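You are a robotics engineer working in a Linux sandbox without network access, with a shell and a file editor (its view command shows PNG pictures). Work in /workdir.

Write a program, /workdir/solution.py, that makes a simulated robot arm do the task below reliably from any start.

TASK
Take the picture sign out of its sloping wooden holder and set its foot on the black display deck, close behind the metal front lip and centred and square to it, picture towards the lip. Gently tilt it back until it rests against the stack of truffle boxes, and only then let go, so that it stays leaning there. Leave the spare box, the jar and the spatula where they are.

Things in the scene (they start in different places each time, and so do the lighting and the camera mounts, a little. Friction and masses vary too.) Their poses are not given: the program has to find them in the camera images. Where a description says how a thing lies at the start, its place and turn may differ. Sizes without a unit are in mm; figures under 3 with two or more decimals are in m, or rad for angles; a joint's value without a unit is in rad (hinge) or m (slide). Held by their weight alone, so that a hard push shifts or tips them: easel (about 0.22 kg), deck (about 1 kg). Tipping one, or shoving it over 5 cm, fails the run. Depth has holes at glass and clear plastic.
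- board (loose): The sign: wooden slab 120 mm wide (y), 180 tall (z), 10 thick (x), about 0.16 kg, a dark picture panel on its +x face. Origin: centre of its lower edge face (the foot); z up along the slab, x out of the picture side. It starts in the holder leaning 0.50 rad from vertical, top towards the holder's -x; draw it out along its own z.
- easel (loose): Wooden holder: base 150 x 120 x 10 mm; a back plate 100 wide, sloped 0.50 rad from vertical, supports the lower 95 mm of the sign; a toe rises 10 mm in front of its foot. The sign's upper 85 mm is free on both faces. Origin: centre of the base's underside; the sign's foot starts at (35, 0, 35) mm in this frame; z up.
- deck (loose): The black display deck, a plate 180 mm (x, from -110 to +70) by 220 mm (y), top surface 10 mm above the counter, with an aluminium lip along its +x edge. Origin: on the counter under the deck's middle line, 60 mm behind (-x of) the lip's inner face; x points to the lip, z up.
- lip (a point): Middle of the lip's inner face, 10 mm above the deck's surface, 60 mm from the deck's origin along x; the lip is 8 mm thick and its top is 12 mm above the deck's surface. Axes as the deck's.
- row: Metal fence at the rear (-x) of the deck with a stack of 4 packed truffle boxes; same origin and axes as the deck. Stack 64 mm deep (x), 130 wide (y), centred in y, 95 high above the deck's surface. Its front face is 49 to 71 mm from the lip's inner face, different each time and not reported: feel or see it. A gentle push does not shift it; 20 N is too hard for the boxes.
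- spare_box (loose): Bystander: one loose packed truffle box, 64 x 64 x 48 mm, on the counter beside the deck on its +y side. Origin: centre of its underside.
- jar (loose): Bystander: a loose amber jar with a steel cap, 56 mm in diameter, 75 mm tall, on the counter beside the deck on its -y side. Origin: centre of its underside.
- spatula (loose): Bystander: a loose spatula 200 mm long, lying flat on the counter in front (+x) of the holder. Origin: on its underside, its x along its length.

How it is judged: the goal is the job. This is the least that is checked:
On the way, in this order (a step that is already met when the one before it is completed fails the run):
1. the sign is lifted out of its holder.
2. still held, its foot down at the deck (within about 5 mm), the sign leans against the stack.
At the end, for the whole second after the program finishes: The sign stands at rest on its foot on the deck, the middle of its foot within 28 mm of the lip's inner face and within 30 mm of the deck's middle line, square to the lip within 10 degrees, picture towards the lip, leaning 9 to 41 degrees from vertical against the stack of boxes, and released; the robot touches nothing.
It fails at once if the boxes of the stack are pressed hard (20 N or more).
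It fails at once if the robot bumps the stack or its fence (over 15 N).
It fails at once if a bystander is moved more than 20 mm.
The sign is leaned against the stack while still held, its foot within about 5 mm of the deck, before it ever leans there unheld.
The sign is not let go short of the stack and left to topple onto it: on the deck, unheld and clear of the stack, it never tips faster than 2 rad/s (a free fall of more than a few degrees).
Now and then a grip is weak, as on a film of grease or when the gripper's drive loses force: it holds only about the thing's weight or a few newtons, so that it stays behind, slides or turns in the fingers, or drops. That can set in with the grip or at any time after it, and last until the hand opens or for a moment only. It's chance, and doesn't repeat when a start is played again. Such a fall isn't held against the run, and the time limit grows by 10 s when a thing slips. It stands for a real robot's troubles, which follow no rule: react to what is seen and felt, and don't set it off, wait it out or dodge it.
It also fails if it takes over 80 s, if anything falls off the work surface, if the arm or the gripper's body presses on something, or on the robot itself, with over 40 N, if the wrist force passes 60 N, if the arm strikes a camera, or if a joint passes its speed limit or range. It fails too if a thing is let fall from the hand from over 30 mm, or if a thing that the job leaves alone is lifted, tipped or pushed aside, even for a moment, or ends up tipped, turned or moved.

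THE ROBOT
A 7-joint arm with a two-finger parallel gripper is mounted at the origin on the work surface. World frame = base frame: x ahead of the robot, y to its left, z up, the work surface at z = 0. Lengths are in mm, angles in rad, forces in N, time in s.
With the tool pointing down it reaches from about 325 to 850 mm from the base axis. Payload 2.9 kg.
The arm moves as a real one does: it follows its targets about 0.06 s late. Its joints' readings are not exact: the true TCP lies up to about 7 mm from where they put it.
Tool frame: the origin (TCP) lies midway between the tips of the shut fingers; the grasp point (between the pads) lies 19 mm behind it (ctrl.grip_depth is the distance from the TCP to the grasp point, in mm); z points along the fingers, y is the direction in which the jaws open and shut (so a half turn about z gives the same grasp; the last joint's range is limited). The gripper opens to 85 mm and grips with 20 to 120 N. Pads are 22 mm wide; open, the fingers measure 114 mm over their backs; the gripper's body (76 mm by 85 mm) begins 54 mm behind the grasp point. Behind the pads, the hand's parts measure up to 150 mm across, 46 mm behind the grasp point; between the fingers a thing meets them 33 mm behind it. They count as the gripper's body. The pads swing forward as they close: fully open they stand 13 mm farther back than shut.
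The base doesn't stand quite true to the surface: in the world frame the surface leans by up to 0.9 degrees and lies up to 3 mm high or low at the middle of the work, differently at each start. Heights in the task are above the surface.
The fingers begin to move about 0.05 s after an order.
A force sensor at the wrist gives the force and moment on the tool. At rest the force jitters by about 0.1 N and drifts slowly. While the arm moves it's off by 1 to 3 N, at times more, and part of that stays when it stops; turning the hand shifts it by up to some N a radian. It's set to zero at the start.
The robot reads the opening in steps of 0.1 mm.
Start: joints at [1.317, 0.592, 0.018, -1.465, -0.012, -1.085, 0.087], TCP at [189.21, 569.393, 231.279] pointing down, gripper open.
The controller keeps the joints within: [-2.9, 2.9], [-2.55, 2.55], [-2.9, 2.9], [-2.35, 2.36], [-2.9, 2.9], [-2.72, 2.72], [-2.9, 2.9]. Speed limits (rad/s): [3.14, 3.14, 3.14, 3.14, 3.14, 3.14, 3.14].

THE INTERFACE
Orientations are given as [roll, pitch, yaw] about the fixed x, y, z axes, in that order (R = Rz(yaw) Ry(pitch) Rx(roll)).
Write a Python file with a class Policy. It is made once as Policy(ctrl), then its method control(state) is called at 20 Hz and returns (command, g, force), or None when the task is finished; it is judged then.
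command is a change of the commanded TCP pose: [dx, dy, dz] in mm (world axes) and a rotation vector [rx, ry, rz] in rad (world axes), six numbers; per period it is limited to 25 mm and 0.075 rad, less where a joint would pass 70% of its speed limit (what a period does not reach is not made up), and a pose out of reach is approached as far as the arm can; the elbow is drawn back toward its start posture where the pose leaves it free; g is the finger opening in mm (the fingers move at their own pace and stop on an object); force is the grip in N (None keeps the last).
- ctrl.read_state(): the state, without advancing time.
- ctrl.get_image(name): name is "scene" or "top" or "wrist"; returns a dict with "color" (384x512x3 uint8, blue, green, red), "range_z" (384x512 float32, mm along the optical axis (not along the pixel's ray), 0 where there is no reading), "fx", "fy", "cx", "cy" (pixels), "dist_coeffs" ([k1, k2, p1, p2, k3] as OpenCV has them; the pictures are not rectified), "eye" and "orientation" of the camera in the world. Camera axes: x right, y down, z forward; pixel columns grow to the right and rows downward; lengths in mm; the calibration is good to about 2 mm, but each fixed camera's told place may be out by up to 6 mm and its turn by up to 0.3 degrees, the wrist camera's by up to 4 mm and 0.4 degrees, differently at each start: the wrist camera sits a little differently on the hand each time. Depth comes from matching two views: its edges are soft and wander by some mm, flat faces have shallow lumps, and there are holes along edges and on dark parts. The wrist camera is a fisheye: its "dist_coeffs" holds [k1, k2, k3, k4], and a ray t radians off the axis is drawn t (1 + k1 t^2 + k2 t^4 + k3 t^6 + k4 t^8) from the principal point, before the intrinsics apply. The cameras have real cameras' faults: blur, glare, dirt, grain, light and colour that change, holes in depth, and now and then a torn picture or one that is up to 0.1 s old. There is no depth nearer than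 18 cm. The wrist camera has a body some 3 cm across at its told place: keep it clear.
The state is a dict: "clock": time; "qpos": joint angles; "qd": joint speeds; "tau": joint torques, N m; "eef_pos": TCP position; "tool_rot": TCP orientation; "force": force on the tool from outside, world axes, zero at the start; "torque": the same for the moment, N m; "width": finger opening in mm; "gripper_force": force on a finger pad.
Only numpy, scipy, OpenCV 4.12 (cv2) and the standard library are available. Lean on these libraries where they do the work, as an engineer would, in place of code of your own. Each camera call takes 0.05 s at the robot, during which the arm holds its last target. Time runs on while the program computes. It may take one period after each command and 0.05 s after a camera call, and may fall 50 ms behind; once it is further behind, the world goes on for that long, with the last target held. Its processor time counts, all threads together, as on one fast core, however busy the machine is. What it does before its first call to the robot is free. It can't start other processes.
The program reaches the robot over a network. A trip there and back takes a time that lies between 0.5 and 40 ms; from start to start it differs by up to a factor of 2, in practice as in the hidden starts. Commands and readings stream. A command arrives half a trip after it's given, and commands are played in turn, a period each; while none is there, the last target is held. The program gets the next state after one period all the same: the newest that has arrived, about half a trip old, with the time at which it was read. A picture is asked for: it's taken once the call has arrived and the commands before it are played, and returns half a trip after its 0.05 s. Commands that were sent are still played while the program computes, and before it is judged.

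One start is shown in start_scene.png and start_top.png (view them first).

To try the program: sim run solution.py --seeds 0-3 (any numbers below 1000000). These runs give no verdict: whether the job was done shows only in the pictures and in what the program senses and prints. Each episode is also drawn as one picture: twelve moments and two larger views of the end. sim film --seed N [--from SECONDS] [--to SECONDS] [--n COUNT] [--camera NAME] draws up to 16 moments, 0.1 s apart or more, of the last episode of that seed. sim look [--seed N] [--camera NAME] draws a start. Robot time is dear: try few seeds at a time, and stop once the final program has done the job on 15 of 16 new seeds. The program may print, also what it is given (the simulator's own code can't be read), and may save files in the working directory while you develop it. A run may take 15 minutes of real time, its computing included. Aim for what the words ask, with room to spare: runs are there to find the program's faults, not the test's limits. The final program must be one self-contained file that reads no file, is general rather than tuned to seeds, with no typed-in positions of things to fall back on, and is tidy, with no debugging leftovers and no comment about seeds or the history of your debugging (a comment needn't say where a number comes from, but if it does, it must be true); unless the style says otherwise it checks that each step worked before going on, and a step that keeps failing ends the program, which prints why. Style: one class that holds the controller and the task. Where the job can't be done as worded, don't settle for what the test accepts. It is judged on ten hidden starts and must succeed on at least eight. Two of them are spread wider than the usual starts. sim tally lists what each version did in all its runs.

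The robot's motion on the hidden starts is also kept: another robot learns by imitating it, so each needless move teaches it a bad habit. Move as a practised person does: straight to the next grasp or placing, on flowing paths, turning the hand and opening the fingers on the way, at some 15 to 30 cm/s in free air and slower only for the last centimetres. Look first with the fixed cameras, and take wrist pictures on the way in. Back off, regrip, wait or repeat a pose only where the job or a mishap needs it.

View /workdir/start_scene.png

View /workdir/start_top.png

```bash
cd /workdir; ls -la; sim --help; sim run --help; sim look --help; sim film --help; nproc; python3 -c "import numpy,scipy,cv2;print(numpy.__version__,scipy.__version__,cv2.__version__)"; python3 -c "import matplotlib"
```

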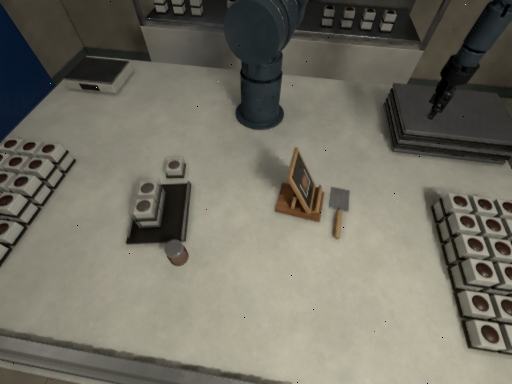

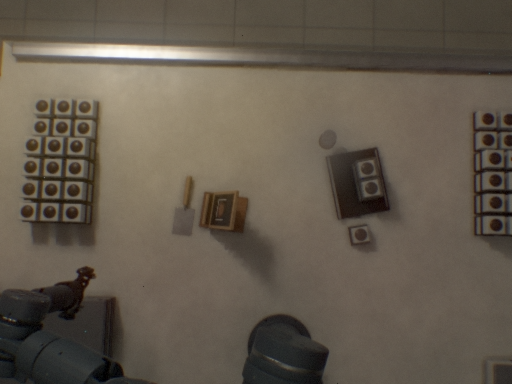

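```text
total 448
drwxr-xr-x  3 agent agent   4096 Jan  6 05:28 .
drwxr-xr-x 23 root  root    4096 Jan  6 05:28 ..
drwxr-xr-x  2 agent agent   4096 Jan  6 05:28 pics
-rw-r--r--  1 agent agent 212086 Jan  1  1970 start_scene.png
-rw-r--r--  1 agent agent 231225 Jan  1  1970 start_top.png
usage: sim [-h] {run,look,film,tally} ...

positional arguments:
  {run,look,film,tally}

options:
  -h, --help            show this help message and exit
usage: sim run [-h] [--seeds SEEDS] [--film] program

positional arguments:
  program

options:
  -h, --help     show this help message and exit
  --seeds SEEDS
  --film
usage: sim look [-h] [--seed SEED] [--camera CAMERA]

options:
  -h, --help       show this help message and exit
  --seed SEED
  --camera CAMERA
usage: sim film [-h] [--seed SEED] [--from START] [--to STOP] [--n N]
                [--camera CAMERA]

options:
  -h, --help       show this help message and exit
  --seed SEED
  --from START
  --to STOP
  --n N
  --camera CAMERA
4
2.3.5 1.16.1 4.12.0
Traceback (most recent call last):
  File "<string>", line 1, in <module>
    import matplotlib
ModuleNotFoundError: No module named 'matplotlib'
```

```bash
cd /workdir; mkdir -p data; cat > cap.py <<'E'
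import numpy as np, pickle, os, time
class Policy:
    def __init__(s,ctrl):
        s.c=ctrl
        d={n:ctrl.get_image(n) for n in ("scene","top","wrist")}
        d['state']=ctrl.read_state()
        print(d['state'], ctrl.grip_depth, [a for a in dir(ctrl) if a[0]!='_'])
        for n in ("scene","top","wrist"):
            print(n,{k:v for k,v in d[n].items() if k not in('color','range_z')})
        pickle.dump(d,open('data/cap_%d.pkl'%(time.time()*1000),'wb'))
    def control(s,st): return None
E
sim run cap.py --seeds 0-7; ls data pics; sim tally
```

```text
seed 0: ran (1.45 s)
  peaks (forces smoothed over 0.04 s; joint_speed as a share of its limit): {'wrist_N': 0.14, 'joint_speed': 0.0}
  printed:
    {'clock': 0.15, 'qpos': array([ 1.31669217,  0.59194852,  0.0200634 , -1.47124948, -0.01049474,
           -1.08483876,  0.08719856]), 'qd': array([-0.00128655, -0.00046981, -0.00096421,  0.00088804, -0.0010397 ,
           -0.00036452,  0.00040038]), 'tau': array([-3.01519721e-01, -1.27347176e+02, -7.38274321e+00,  2.24157182e+01,
           -1.70982415e+00, -1.31865290e-01, -1.50075100e-02]), 'eef_pos': array([187.06945496, 566.66947711, 228.92565969]), 'tool_rot': array([-3.14020443,  0.00646378,  1.2511025 ]), 'force': array([-0.11250439,  0.14022593, -0.04277841]), 'torque': array([0.00433481, 0.01194338, 0.00073509]), 'gripper_force': 0.0, 'width': 85.422} 18.700000000000003 ['MotionError', 'get_image', 'grip_depth', 'read_state']
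    scene {'fx': 262.3644444444445, 'fy': 262.3644444444445, 'cx': 255.5, 'cy': 191.5, 'dist_coeffs': array([-0.0058,  0.0002,  0.    ,  0.    ,  0.    ]), 'eye': array([930.99635839, 125.62491297, 774.38864245]), 'orientation': array([-2.57547621, -0.01456703,  1.76510445])}
    top {'fx': 484.05333333333334, 'fy': 484.05333333333334, 'cx': 268.94, 'cy': 202.91333333333333, 'dist_coeffs': array([-0.0024,  0.    ,  0.    ,  0.    ,  0.    ]), 'eye': array([ 332.49364935,   22.25739812, 1619.51928835]), 'orientation': array([-3.04107092,  0.00733787, -1.57814226])}
    wrist {'fx': 212.11599999999999, 'fy': 212.38000000000002, 'cx': 252.66799999999998, 'cy': 190.9, 'dist_coeffs': array([-1.84e-02, -1.22e-03, -1.33e-03,  4.00e-05]), 'eye': array([231.76475198, 631.07139062, 369.40058101]), 'orientation': array([ 2.84286794e+00,  1.07975214e-03, -3.19255847e-01])}
seed 1: ran (1.46 s)
  peaks (forces smoothed over 0.04 s; joint_speed as a share of its limit): {'wrist_N': 0.17, 'joint_speed': 0.0}
  printed:
    {'clock': 0.1583, 'qpos': array([ 1.31685936,  0.59194749,  0.02008617, -1.46499627, -0.01047186,
           -1.08488513,  0.08719834]), 'qd': array([-2.22487369e-03, -2.19371122e-05, -9.09037178e-04,  1.03127716e-03,
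           -6.87966438e-04,  6.24906861e-04, -2.83069175e-04]), 'tau': array([-1.62710785e+00, -1.26549523e+02, -7.38495121e+00,  3.98265779e+01,
           -1.91680377e+00,  1.51390834e-02, -2.15124245e-02]), 'eef_pos': array([187.75903877, 569.9319197 , 230.98013678]), 'tool_rot': array([-3.13966171e+00,  2.79895589e-04,  1.25120994e+00]), 'force': array([-0.13230344,  0.38089738,  0.1627841 ]), 'torque': array([0.00290409, 0.00037765, 0.00471061]), 'gripper_force': 0.0, 'width': 85.422} 18.700000000000003 ['MotionError', 'get_image', 'grip_depth', 'read_state']
    scene {'fx': 262.3644444444445, 'fy': 262.3644444444445, 'cx': 255.5, 'cy': 191.5, 'dist_coeffs': array([-0.0058,  0.0002,  0.    ,  0.    ,  0.    ]), 'eye': array([942.64124539, 111.27238971, 726.90313973]), 'orientation': array([-2.5441001 , -0.00712826,  1.69711708])}
    top {'fx': 484.05333333333334, 'fy': 484.05333333333334, 'cx': 268.94, 'cy': 202.91333333333333, 'dist_coeffs': array([-0.0024,  0.    ,  0.    ,  0.    ,  0.    ]), 'eye': array([ 334.93108402,   47.69921845, 1639.82258806]), 'orientation': array([-3.04656635e+00,  2.99659124e-03, -1.59093104e+00])}
    wrist {'fx': 212.11599999999999, 'fy': 212.38000000000002, 'cx': 252.66799999999998, 'cy': 190.9, 'dist_coeffs': array([-1.84e-02, -1.22e-03, -1.33e-03,  4.00e-05]), 'eye': array([232.25246173, 633.47575785, 371.9031639 ]), 'orientation': array([ 2.84903149e+00,  1.61005921e-03, -3.19162624e-01])}
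seed 2: ran (1.46 s)
  peaks (forces smoothed over 0.04 s; joint_speed as a share of its limit): {'wrist_N': 0.14, 'joint_speed': 0.0}
  printed:
    {'clock': 0.1583, 'qpos': array([ 1.31663157,  0.59194652,  0.02003643, -1.4712311 , -0.01050942,
           -1.08483029,  0.08719996]), 'qd': array([-0.00247328, -0.00040159, -0.00180308,  0.00080058, -0.00042849,
           -0.00061003,  0.00015885]), 'tau': array([-1.17118877e-02, -1.27579515e+02, -7.24349286e+00,  2.22692701e+01,
           -1.75416118e+00, -6.23757803e-02,  8.92102875e-02]), 'eef_pos': array([187.1256408 , 566.66286979, 228.93627674]), 'tool_rot': array([-3.14022996,  0.00643292,  1.25102467]), 'force': array([-0.39662415,  0.07392682, -0.01531474]), 'torque': array([ 0.00497847,  0.01015726, -0.00556444]), 'gripper_force': 0.0, 'width': 85.422} 18.700000000000003 ['MotionError', 'get_image', 'grip_depth', 'read_state']
    scene {'fx': 262.3644444444445, 'fy': 262.3644444444445, 'cx': 255.5, 'cy': 191.5, 'dist_coeffs': array([-0.0058,  0.0002,  0.    ,  0.    ,  0.    ]), 'eye': array([948.09537186, 130.35927779, 758.45997023]), 'orientation': array([-2.56557776e+00,  1.38663928e-03,  1.77778765e+00])}
    top {'fx': 484.05333333333334, 'fy': 484.05333333333334, 'cx': 268.94, 'cy': 202.91333333333333, 'dist_coeffs': array([-0.0024,  0.    ,  0.    ,  0.    ,  0.    ]), 'eye': array([ 321.6598773 ,   46.20862318, 1642.3935318 ]), 'orientation': array([-3.03366199, -0.00912258, -1.5562566 ])}
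    wrist {'fx': 212.11599999999999, 'fy': 212.38000000000002, 'cx': 252.66799999999998, 'cy': 190.9, 'dist_coeffs': array([-1.84e-02, -1.22e-03, -1.33e-03,  4.00e-05]), 'eye': array([231.77708616, 631.06599084, 369.4135092 ]), 'orientation': array([ 2.84288754e+00,  1.07341456e-03, -3.19297732e-01])}
seed 3: ran (1.46 s)
  peaks (forces smoothed over 0.04 s; joint_speed as a share of its limit): {'wrist_N': 0.16, 'joint_speed': 0.0}
  printed:
    {'clock': 0.1583, 'qpos': array([ 1.31645068,  0.59194385,  0.01993682, -1.47124442, -0.01053532,
           -1.0848401 ,  0.08720132]), 'qd': array([-0.00173605, -0.00112337, -0.00107245, -0.00019897, -0.00030743,
            0.00083658, -0.00127705]), 'tau': array([ 1.20641088e+00, -1.27314539e+02, -6.81327066e+00,  2.24537898e+01,
           -1.75117387e+00, -8.30662272e-02, -2.02228889e-03]), 'eef_pos': array([187.28577354, 566.59042507, 228.94438969]), 'tool_rot': array([-3.14030995,  0.00644764,  1.25077165]), 'force': array([-0.39565895,  0.28013766,  0.03365798]), 'torque': array([0.00629896, 0.01521623, 0.00345925]), 'gripper_force': 0.0, 'width': 85.422} 18.700000000000003 ['MotionError', 'get_image', 'grip_depth', 'read_state']
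    scene {'fx': 262.3644444444445, 'fy': 262.3644444444445, 'cx': 255.5, 'cy': 191.5, 'dist_coeffs': array([-0.0058,  0.0002,  0.    ,  0.    ,  0.    ]), 'eye': array([938.00166534, 119.52095486, 763.00613283]), 'orientation': array([-2.58077316,  0.00358202,  1.75220117])}
    top {'fx': 484.05333333333334, 'fy': 484.05333333333334, 'cx': 268.94, 'cy': 202.91333333333333, 'dist_coeffs': array([-0.0024,  0.    ,  0.    ,  0.    ,  0.    ]), 'eye': array([ 314.57599364,   39.41751899, 1639.51923944]), 'orientation': array([-3.04415485,  0.00850792, -1.54733783])}
    wrist {'fx': 212.11599999999999, 'fy': 212.38000000000002, 'cx': 252.66799999999998, 'cy': 190.9, 'dist_coeffs': array([-1.84e-02, -1.22e-03, -1.33e-03,  4.00e-05]), 'eye': array([231.90487789, 631.01368042, 369.41792024]), 'orientation': array([ 2.84288225e+00,  1.02145094e-03, -3.19473488e-01])}
seed 4: ran (1.46 s)
  peaks (forces smoothed over 0.04 s; joint_speed as a share of its limit): {'wrist_N': 0.14, 'joint_speed': 0.0}
  printed:
    {'clock': 0.1583, 'qpos': array([ 1.3168102 ,  0.59194698,  0.02006163, -1.46499423, -0.01047894,
           -1.08488999,  0.08720348]), 'qd': array([-1.79968007e-03, -1.45893312e-03, -2.91165046e-03,  2.59655093e-04,
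            4.61258616e-05,  2.05424738e-04,  2.80677851e-04]), 'tau': array([-1.24637705e+00, -1.26320603e+02, -7.18048497e+00,  3.98595799e+01,
           -1.80402616e+00, -1.38921389e-02,  6.75038694e-02]), 'eef_pos': array([187.80198995, 569.91503297, 230.98383758]), 'tool_rot': array([-3.13968183e+00,  2.80758781e-04,  1.25113857e+00]), 'force': array([ 0.04822055, -0.38746042,  0.11342417]), 'torque': array([-0.0042277 , -0.003212  ,  0.01101022]), 'gripper_force': 0.0, 'width': 85.422} 18.700000000000003 ['MotionError', 'get_image', 'grip_depth', 'read_state']
    scene {'fx': 262.3644444444445, 'fy': 262.3644444444445, 'cx': 255.5, 'cy': 191.5, 'dist_coeffs': array([-0.0058,  0.0002,  0.    ,  0.    ,  0.    ]), 'eye': array([953.5711018 , 149.89205288, 756.39385923]), 'orientation': array([-2.52632628,  0.00583882,  1.73752644])}
    top {'fx': 484.05333333333334, 'fy': 484.05333333333334, 'cx': 268.94, 'cy': 202.91333333333333, 'dist_coeffs': array([-0.0024,  0.    ,  0.    ,  0.    ,  0.    ]), 'eye': array([ 330.10939405,   37.59797384, 1645.79871451]), 'orientation': array([-3.04069143,  0.0075911 , -1.55886447])}
    wrist {'fx': 212.11599999999999, 'fy': 212.38000000000002, 'cx': 252.66799999999998, 'cy': 190.9, 'dist_coeffs': array([-1.84e-02, -1.22e-03, -1.33e-03,  4.00e-05]), 'eye': array([232.29562194, 633.45919626, 371.90665871]), 'orientation': array([ 2.84903103e+00,  1.59080597e-03, -3.19225448e-01])}
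seed 5: ran (1.46 s)
  peaks (forces smoothed over 0.04 s; joint_speed as a share of its limit): {'wrist_N': 0.15, 'joint_speed': 0.0}
  printed:
    {'clock': 0.1583, 'qpos': array([ 1.31667389,  0.59194748,  0.0200661 , -1.47122891, -0.01050435,
           -1.0848281 ,  0.08719827]), 'qd': array([-2.10260021e-03, -1.48699007e-03, -1.25503810e-03, -9.73938029e-04,
            1.99626142e-04,  2.82381155e-04,  5.08731170e-05]), 'tau': array([-3.27315694e-02, -1.27676855e+02, -7.41241862e+00,  2.24087606e+01,
           -1.79638772e+00, -2.22839419e-01, -8.47131014e-03]), 'eef_pos': array([187.08503553, 566.68097573, 228.93335931]), 'tool_rot': array([-3.14020868,  0.00643098,  1.25109102]), 'force': array([-0.16299235,  0.03226531, -0.15714598]), 'torque': array([-0.01319723,  0.01117271,  0.01645006]), 'gripper_force': 0.0, 'width': 85.422} 18.700000000000003 ['MotionError', 'get_image', 'grip_depth', 'read_state']
    scene {'fx': 262.3644444444445, 'fy': 262.3644444444445, 'cx': 255.5, 'cy': 191.5, 'dist_coeffs': array([-0.0058,  0.0002,  0.    ,  0.    ,  0.    ]), 'eye': array([937.3302789 , 110.12726999, 756.9130758 ]), 'orientation': array([-2.57566696, -0.02407395,  1.76963217])}
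    top {'fx': 484.05333333333334, 'fy': 484.05333333333334, 'cx': 268.94, 'cy': 202.91333333333333, 'dist_coeffs': array([-0.0024,  0.    ,  0.    ,  0.    ,  0.    ]), 'eye': array([ 324.97225638,   37.20086323, 1628.27308486]), 'orientation': array([-3.04441216e+00,  7.91392231e-04, -1.58696840e+00])}
    wrist {'fx': 212.11599999999999, 'fy': 212.38000000000002, 'cx': 252.66799999999998, 'cy': 190.9, 'dist_coeffs': array([-1.84e-02, -1.22e-03, -1.33e-03,  4.00e-05]), 'eye': array([231.90769016, 631.02120068, 369.43394984]), 'orientation': array([ 2.84291714e+00,  9.91043484e-04, -3.19473938e-01])}
seed 6: ran (1.46 s)
  peaks (forces smoothed over 0.04 s; joint_speed as a share of its limit): {'wrist_N': 0.16, 'joint_speed': 0.0}
  printed:
    {'clock': 0.1583, 'qpos': array([ 1.31683697,  0.59194621,  0.02009004, -1.46499821, -0.01047513,
           -1.08487846,  0.08719818]), 'qd': array([-0.0024666 ,  0.00019577, -0.00195466,  0.00055202, -0.00101335,
           -0.00023447, -0.00093422]), 'tau': array([-1.32551287e+00, -1.26723287e+02, -7.42684527e+00,  3.98185489e+01,
           -1.93413006e+00, -6.89290340e-02, -5.99846068e-02]), 'eef_pos': array([187.7711545 , 569.93016567, 230.98011764]), 'tool_rot': array([-3.13966192e+00,  2.73787183e-04,  1.25119246e+00]), 'force': array([-0.11161399,  0.07003288,  0.34998076]), 'torque': array([-0.00693257,  0.00348138, -0.00226547]), 'gripper_force': 0.0, 'width': 85.422} 18.700000000000003 ['MotionError', 'get_image', 'grip_depth', 'read_state']
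    scene {'fx': 262.3644444444445, 'fy': 262.3644444444445, 'cx': 255.5, 'cy': 191.5, 'dist_coeffs': array([-0.0058,  0.0002,  0.    ,  0.    ,  0.    ]), 'eye': array([940.61128034, 124.29772049, 761.43600704]), 'orientation': array([-2.56277095, -0.00553837,  1.72490871])}
    top {'fx': 484.05333333333334, 'fy': 484.05333333333334, 'cx': 268.94, 'cy': 202.91333333333333, 'dist_coeffs': array([-0.0024,  0.    ,  0.    ,  0.    ,  0.    ]), 'eye': array([ 369.14574735,   27.935646  , 1635.13185848]), 'orientation': array([-3.06286970e+00, -7.35509265e-04, -1.55806586e+00])}
    wrist {'fx': 212.11599999999999, 'fy': 212.38000000000002, 'cx': 252.66799999999998, 'cy': 190.9, 'dist_coeffs': array([-1.84e-02, -1.22e-03, -1.33e-03,  4.00e-05]), 'eye': array([232.23701973, 633.48945266, 371.90660916]), 'orientation': array([ 2.84905276e+00,  1.62952900e-03, -3.19135935e-01])}
seed 7: ran (1.46 s)
  peaks (forces smoothed over 0.04 s; joint_speed as a share of its limit): {'wrist_N': 0.14, 'joint_speed': 0.0}
  printed:
    {'clock': 0.1583, 'qpos': array([ 1.31656089,  0.59194165,  0.02001523, -1.47121507, -0.01052089,
           -1.08482551,  0.0871982 ]), 'qd': array([-0.00210236, -0.00089028, -0.00201377, -0.00014367, -0.00088655,
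           -0.00047593, -0.00094476]), 'tau': array([ 4.48301523e-01, -1.27752736e+02, -7.32447686e+00,  2.22915272e+01,
           -1.70279869e+00, -7.20098847e-02,  2.72064080e-03]), 'eef_pos': array([187.18301424, 566.65398419, 228.94710987]), 'tool_rot': array([-3.14024977,  0.00640565,  1.25094327]), 'force': array([ 0.25334381, -0.0620382 , -0.08094924]), 'torque': array([0.00541343, 0.00588314, 0.00077236]), 'gripper_force': 0.0, 'width': 85.422} 18.700000000000003 ['MotionError', 'get_image', 'grip_depth', 'read_state']
    scene {'fx': 262.3644444444445, 'fy': 262.3644444444445, 'cx': 255.5, 'cy': 191.5, 'dist_coeffs': array([-0.0058,  0.0002,  0.    ,  0.    ,  0.    ]), 'eye': array([919.86627359, 105.95079934, 737.38871178]), 'orientation': array([-2.57446076,  0.00278054,  1.73414034])}
    top {'fx': 484.05333333333334, 'fy': 484.05333333333334, 'cx': 268.94, 'cy': 202.91333333333333, 'dist_coeffs': array([-0.0024,  0.    ,  0.    ,  0.    ,  0.    ]), 'eye': array([ 299.9670875 ,   17.16905912, 1621.96530647]), 'orientation': array([-3.02292378,  0.02068504, -1.54092868])}
    wrist {'fx': 212.11599999999999, 'fy': 212.38000000000002, 'cx': 252.66799999999998, 'cy': 190.9, 'dist_coeffs': array([-1.84e-02, -1.22e-03, -1.33e-03,  4.00e-05]), 'eye': array([231.80706877, 631.07707087, 369.42397368]), 'orientation': array([ 2.84291599e+00,  1.07592186e-03, -3.19323254e-01])}
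8 run
data:
cap_1799213366506.pkl
cap_1799213366537.pkl
cap_1799213366592.pkl
cap_1799213366853.pkl
cap_1799213370883.pkl
cap_1799213370929.pkl
cap_1799213370975.pkl
cap_1799213371396.pkl

pics:
version 1, cap.py: 8 runs, on seeds 0-7; peak wrist force 0 N, highest fall 0 mm, largest shift of a thing to be left alone 0 mm
The program as it stands hasn't run.
```

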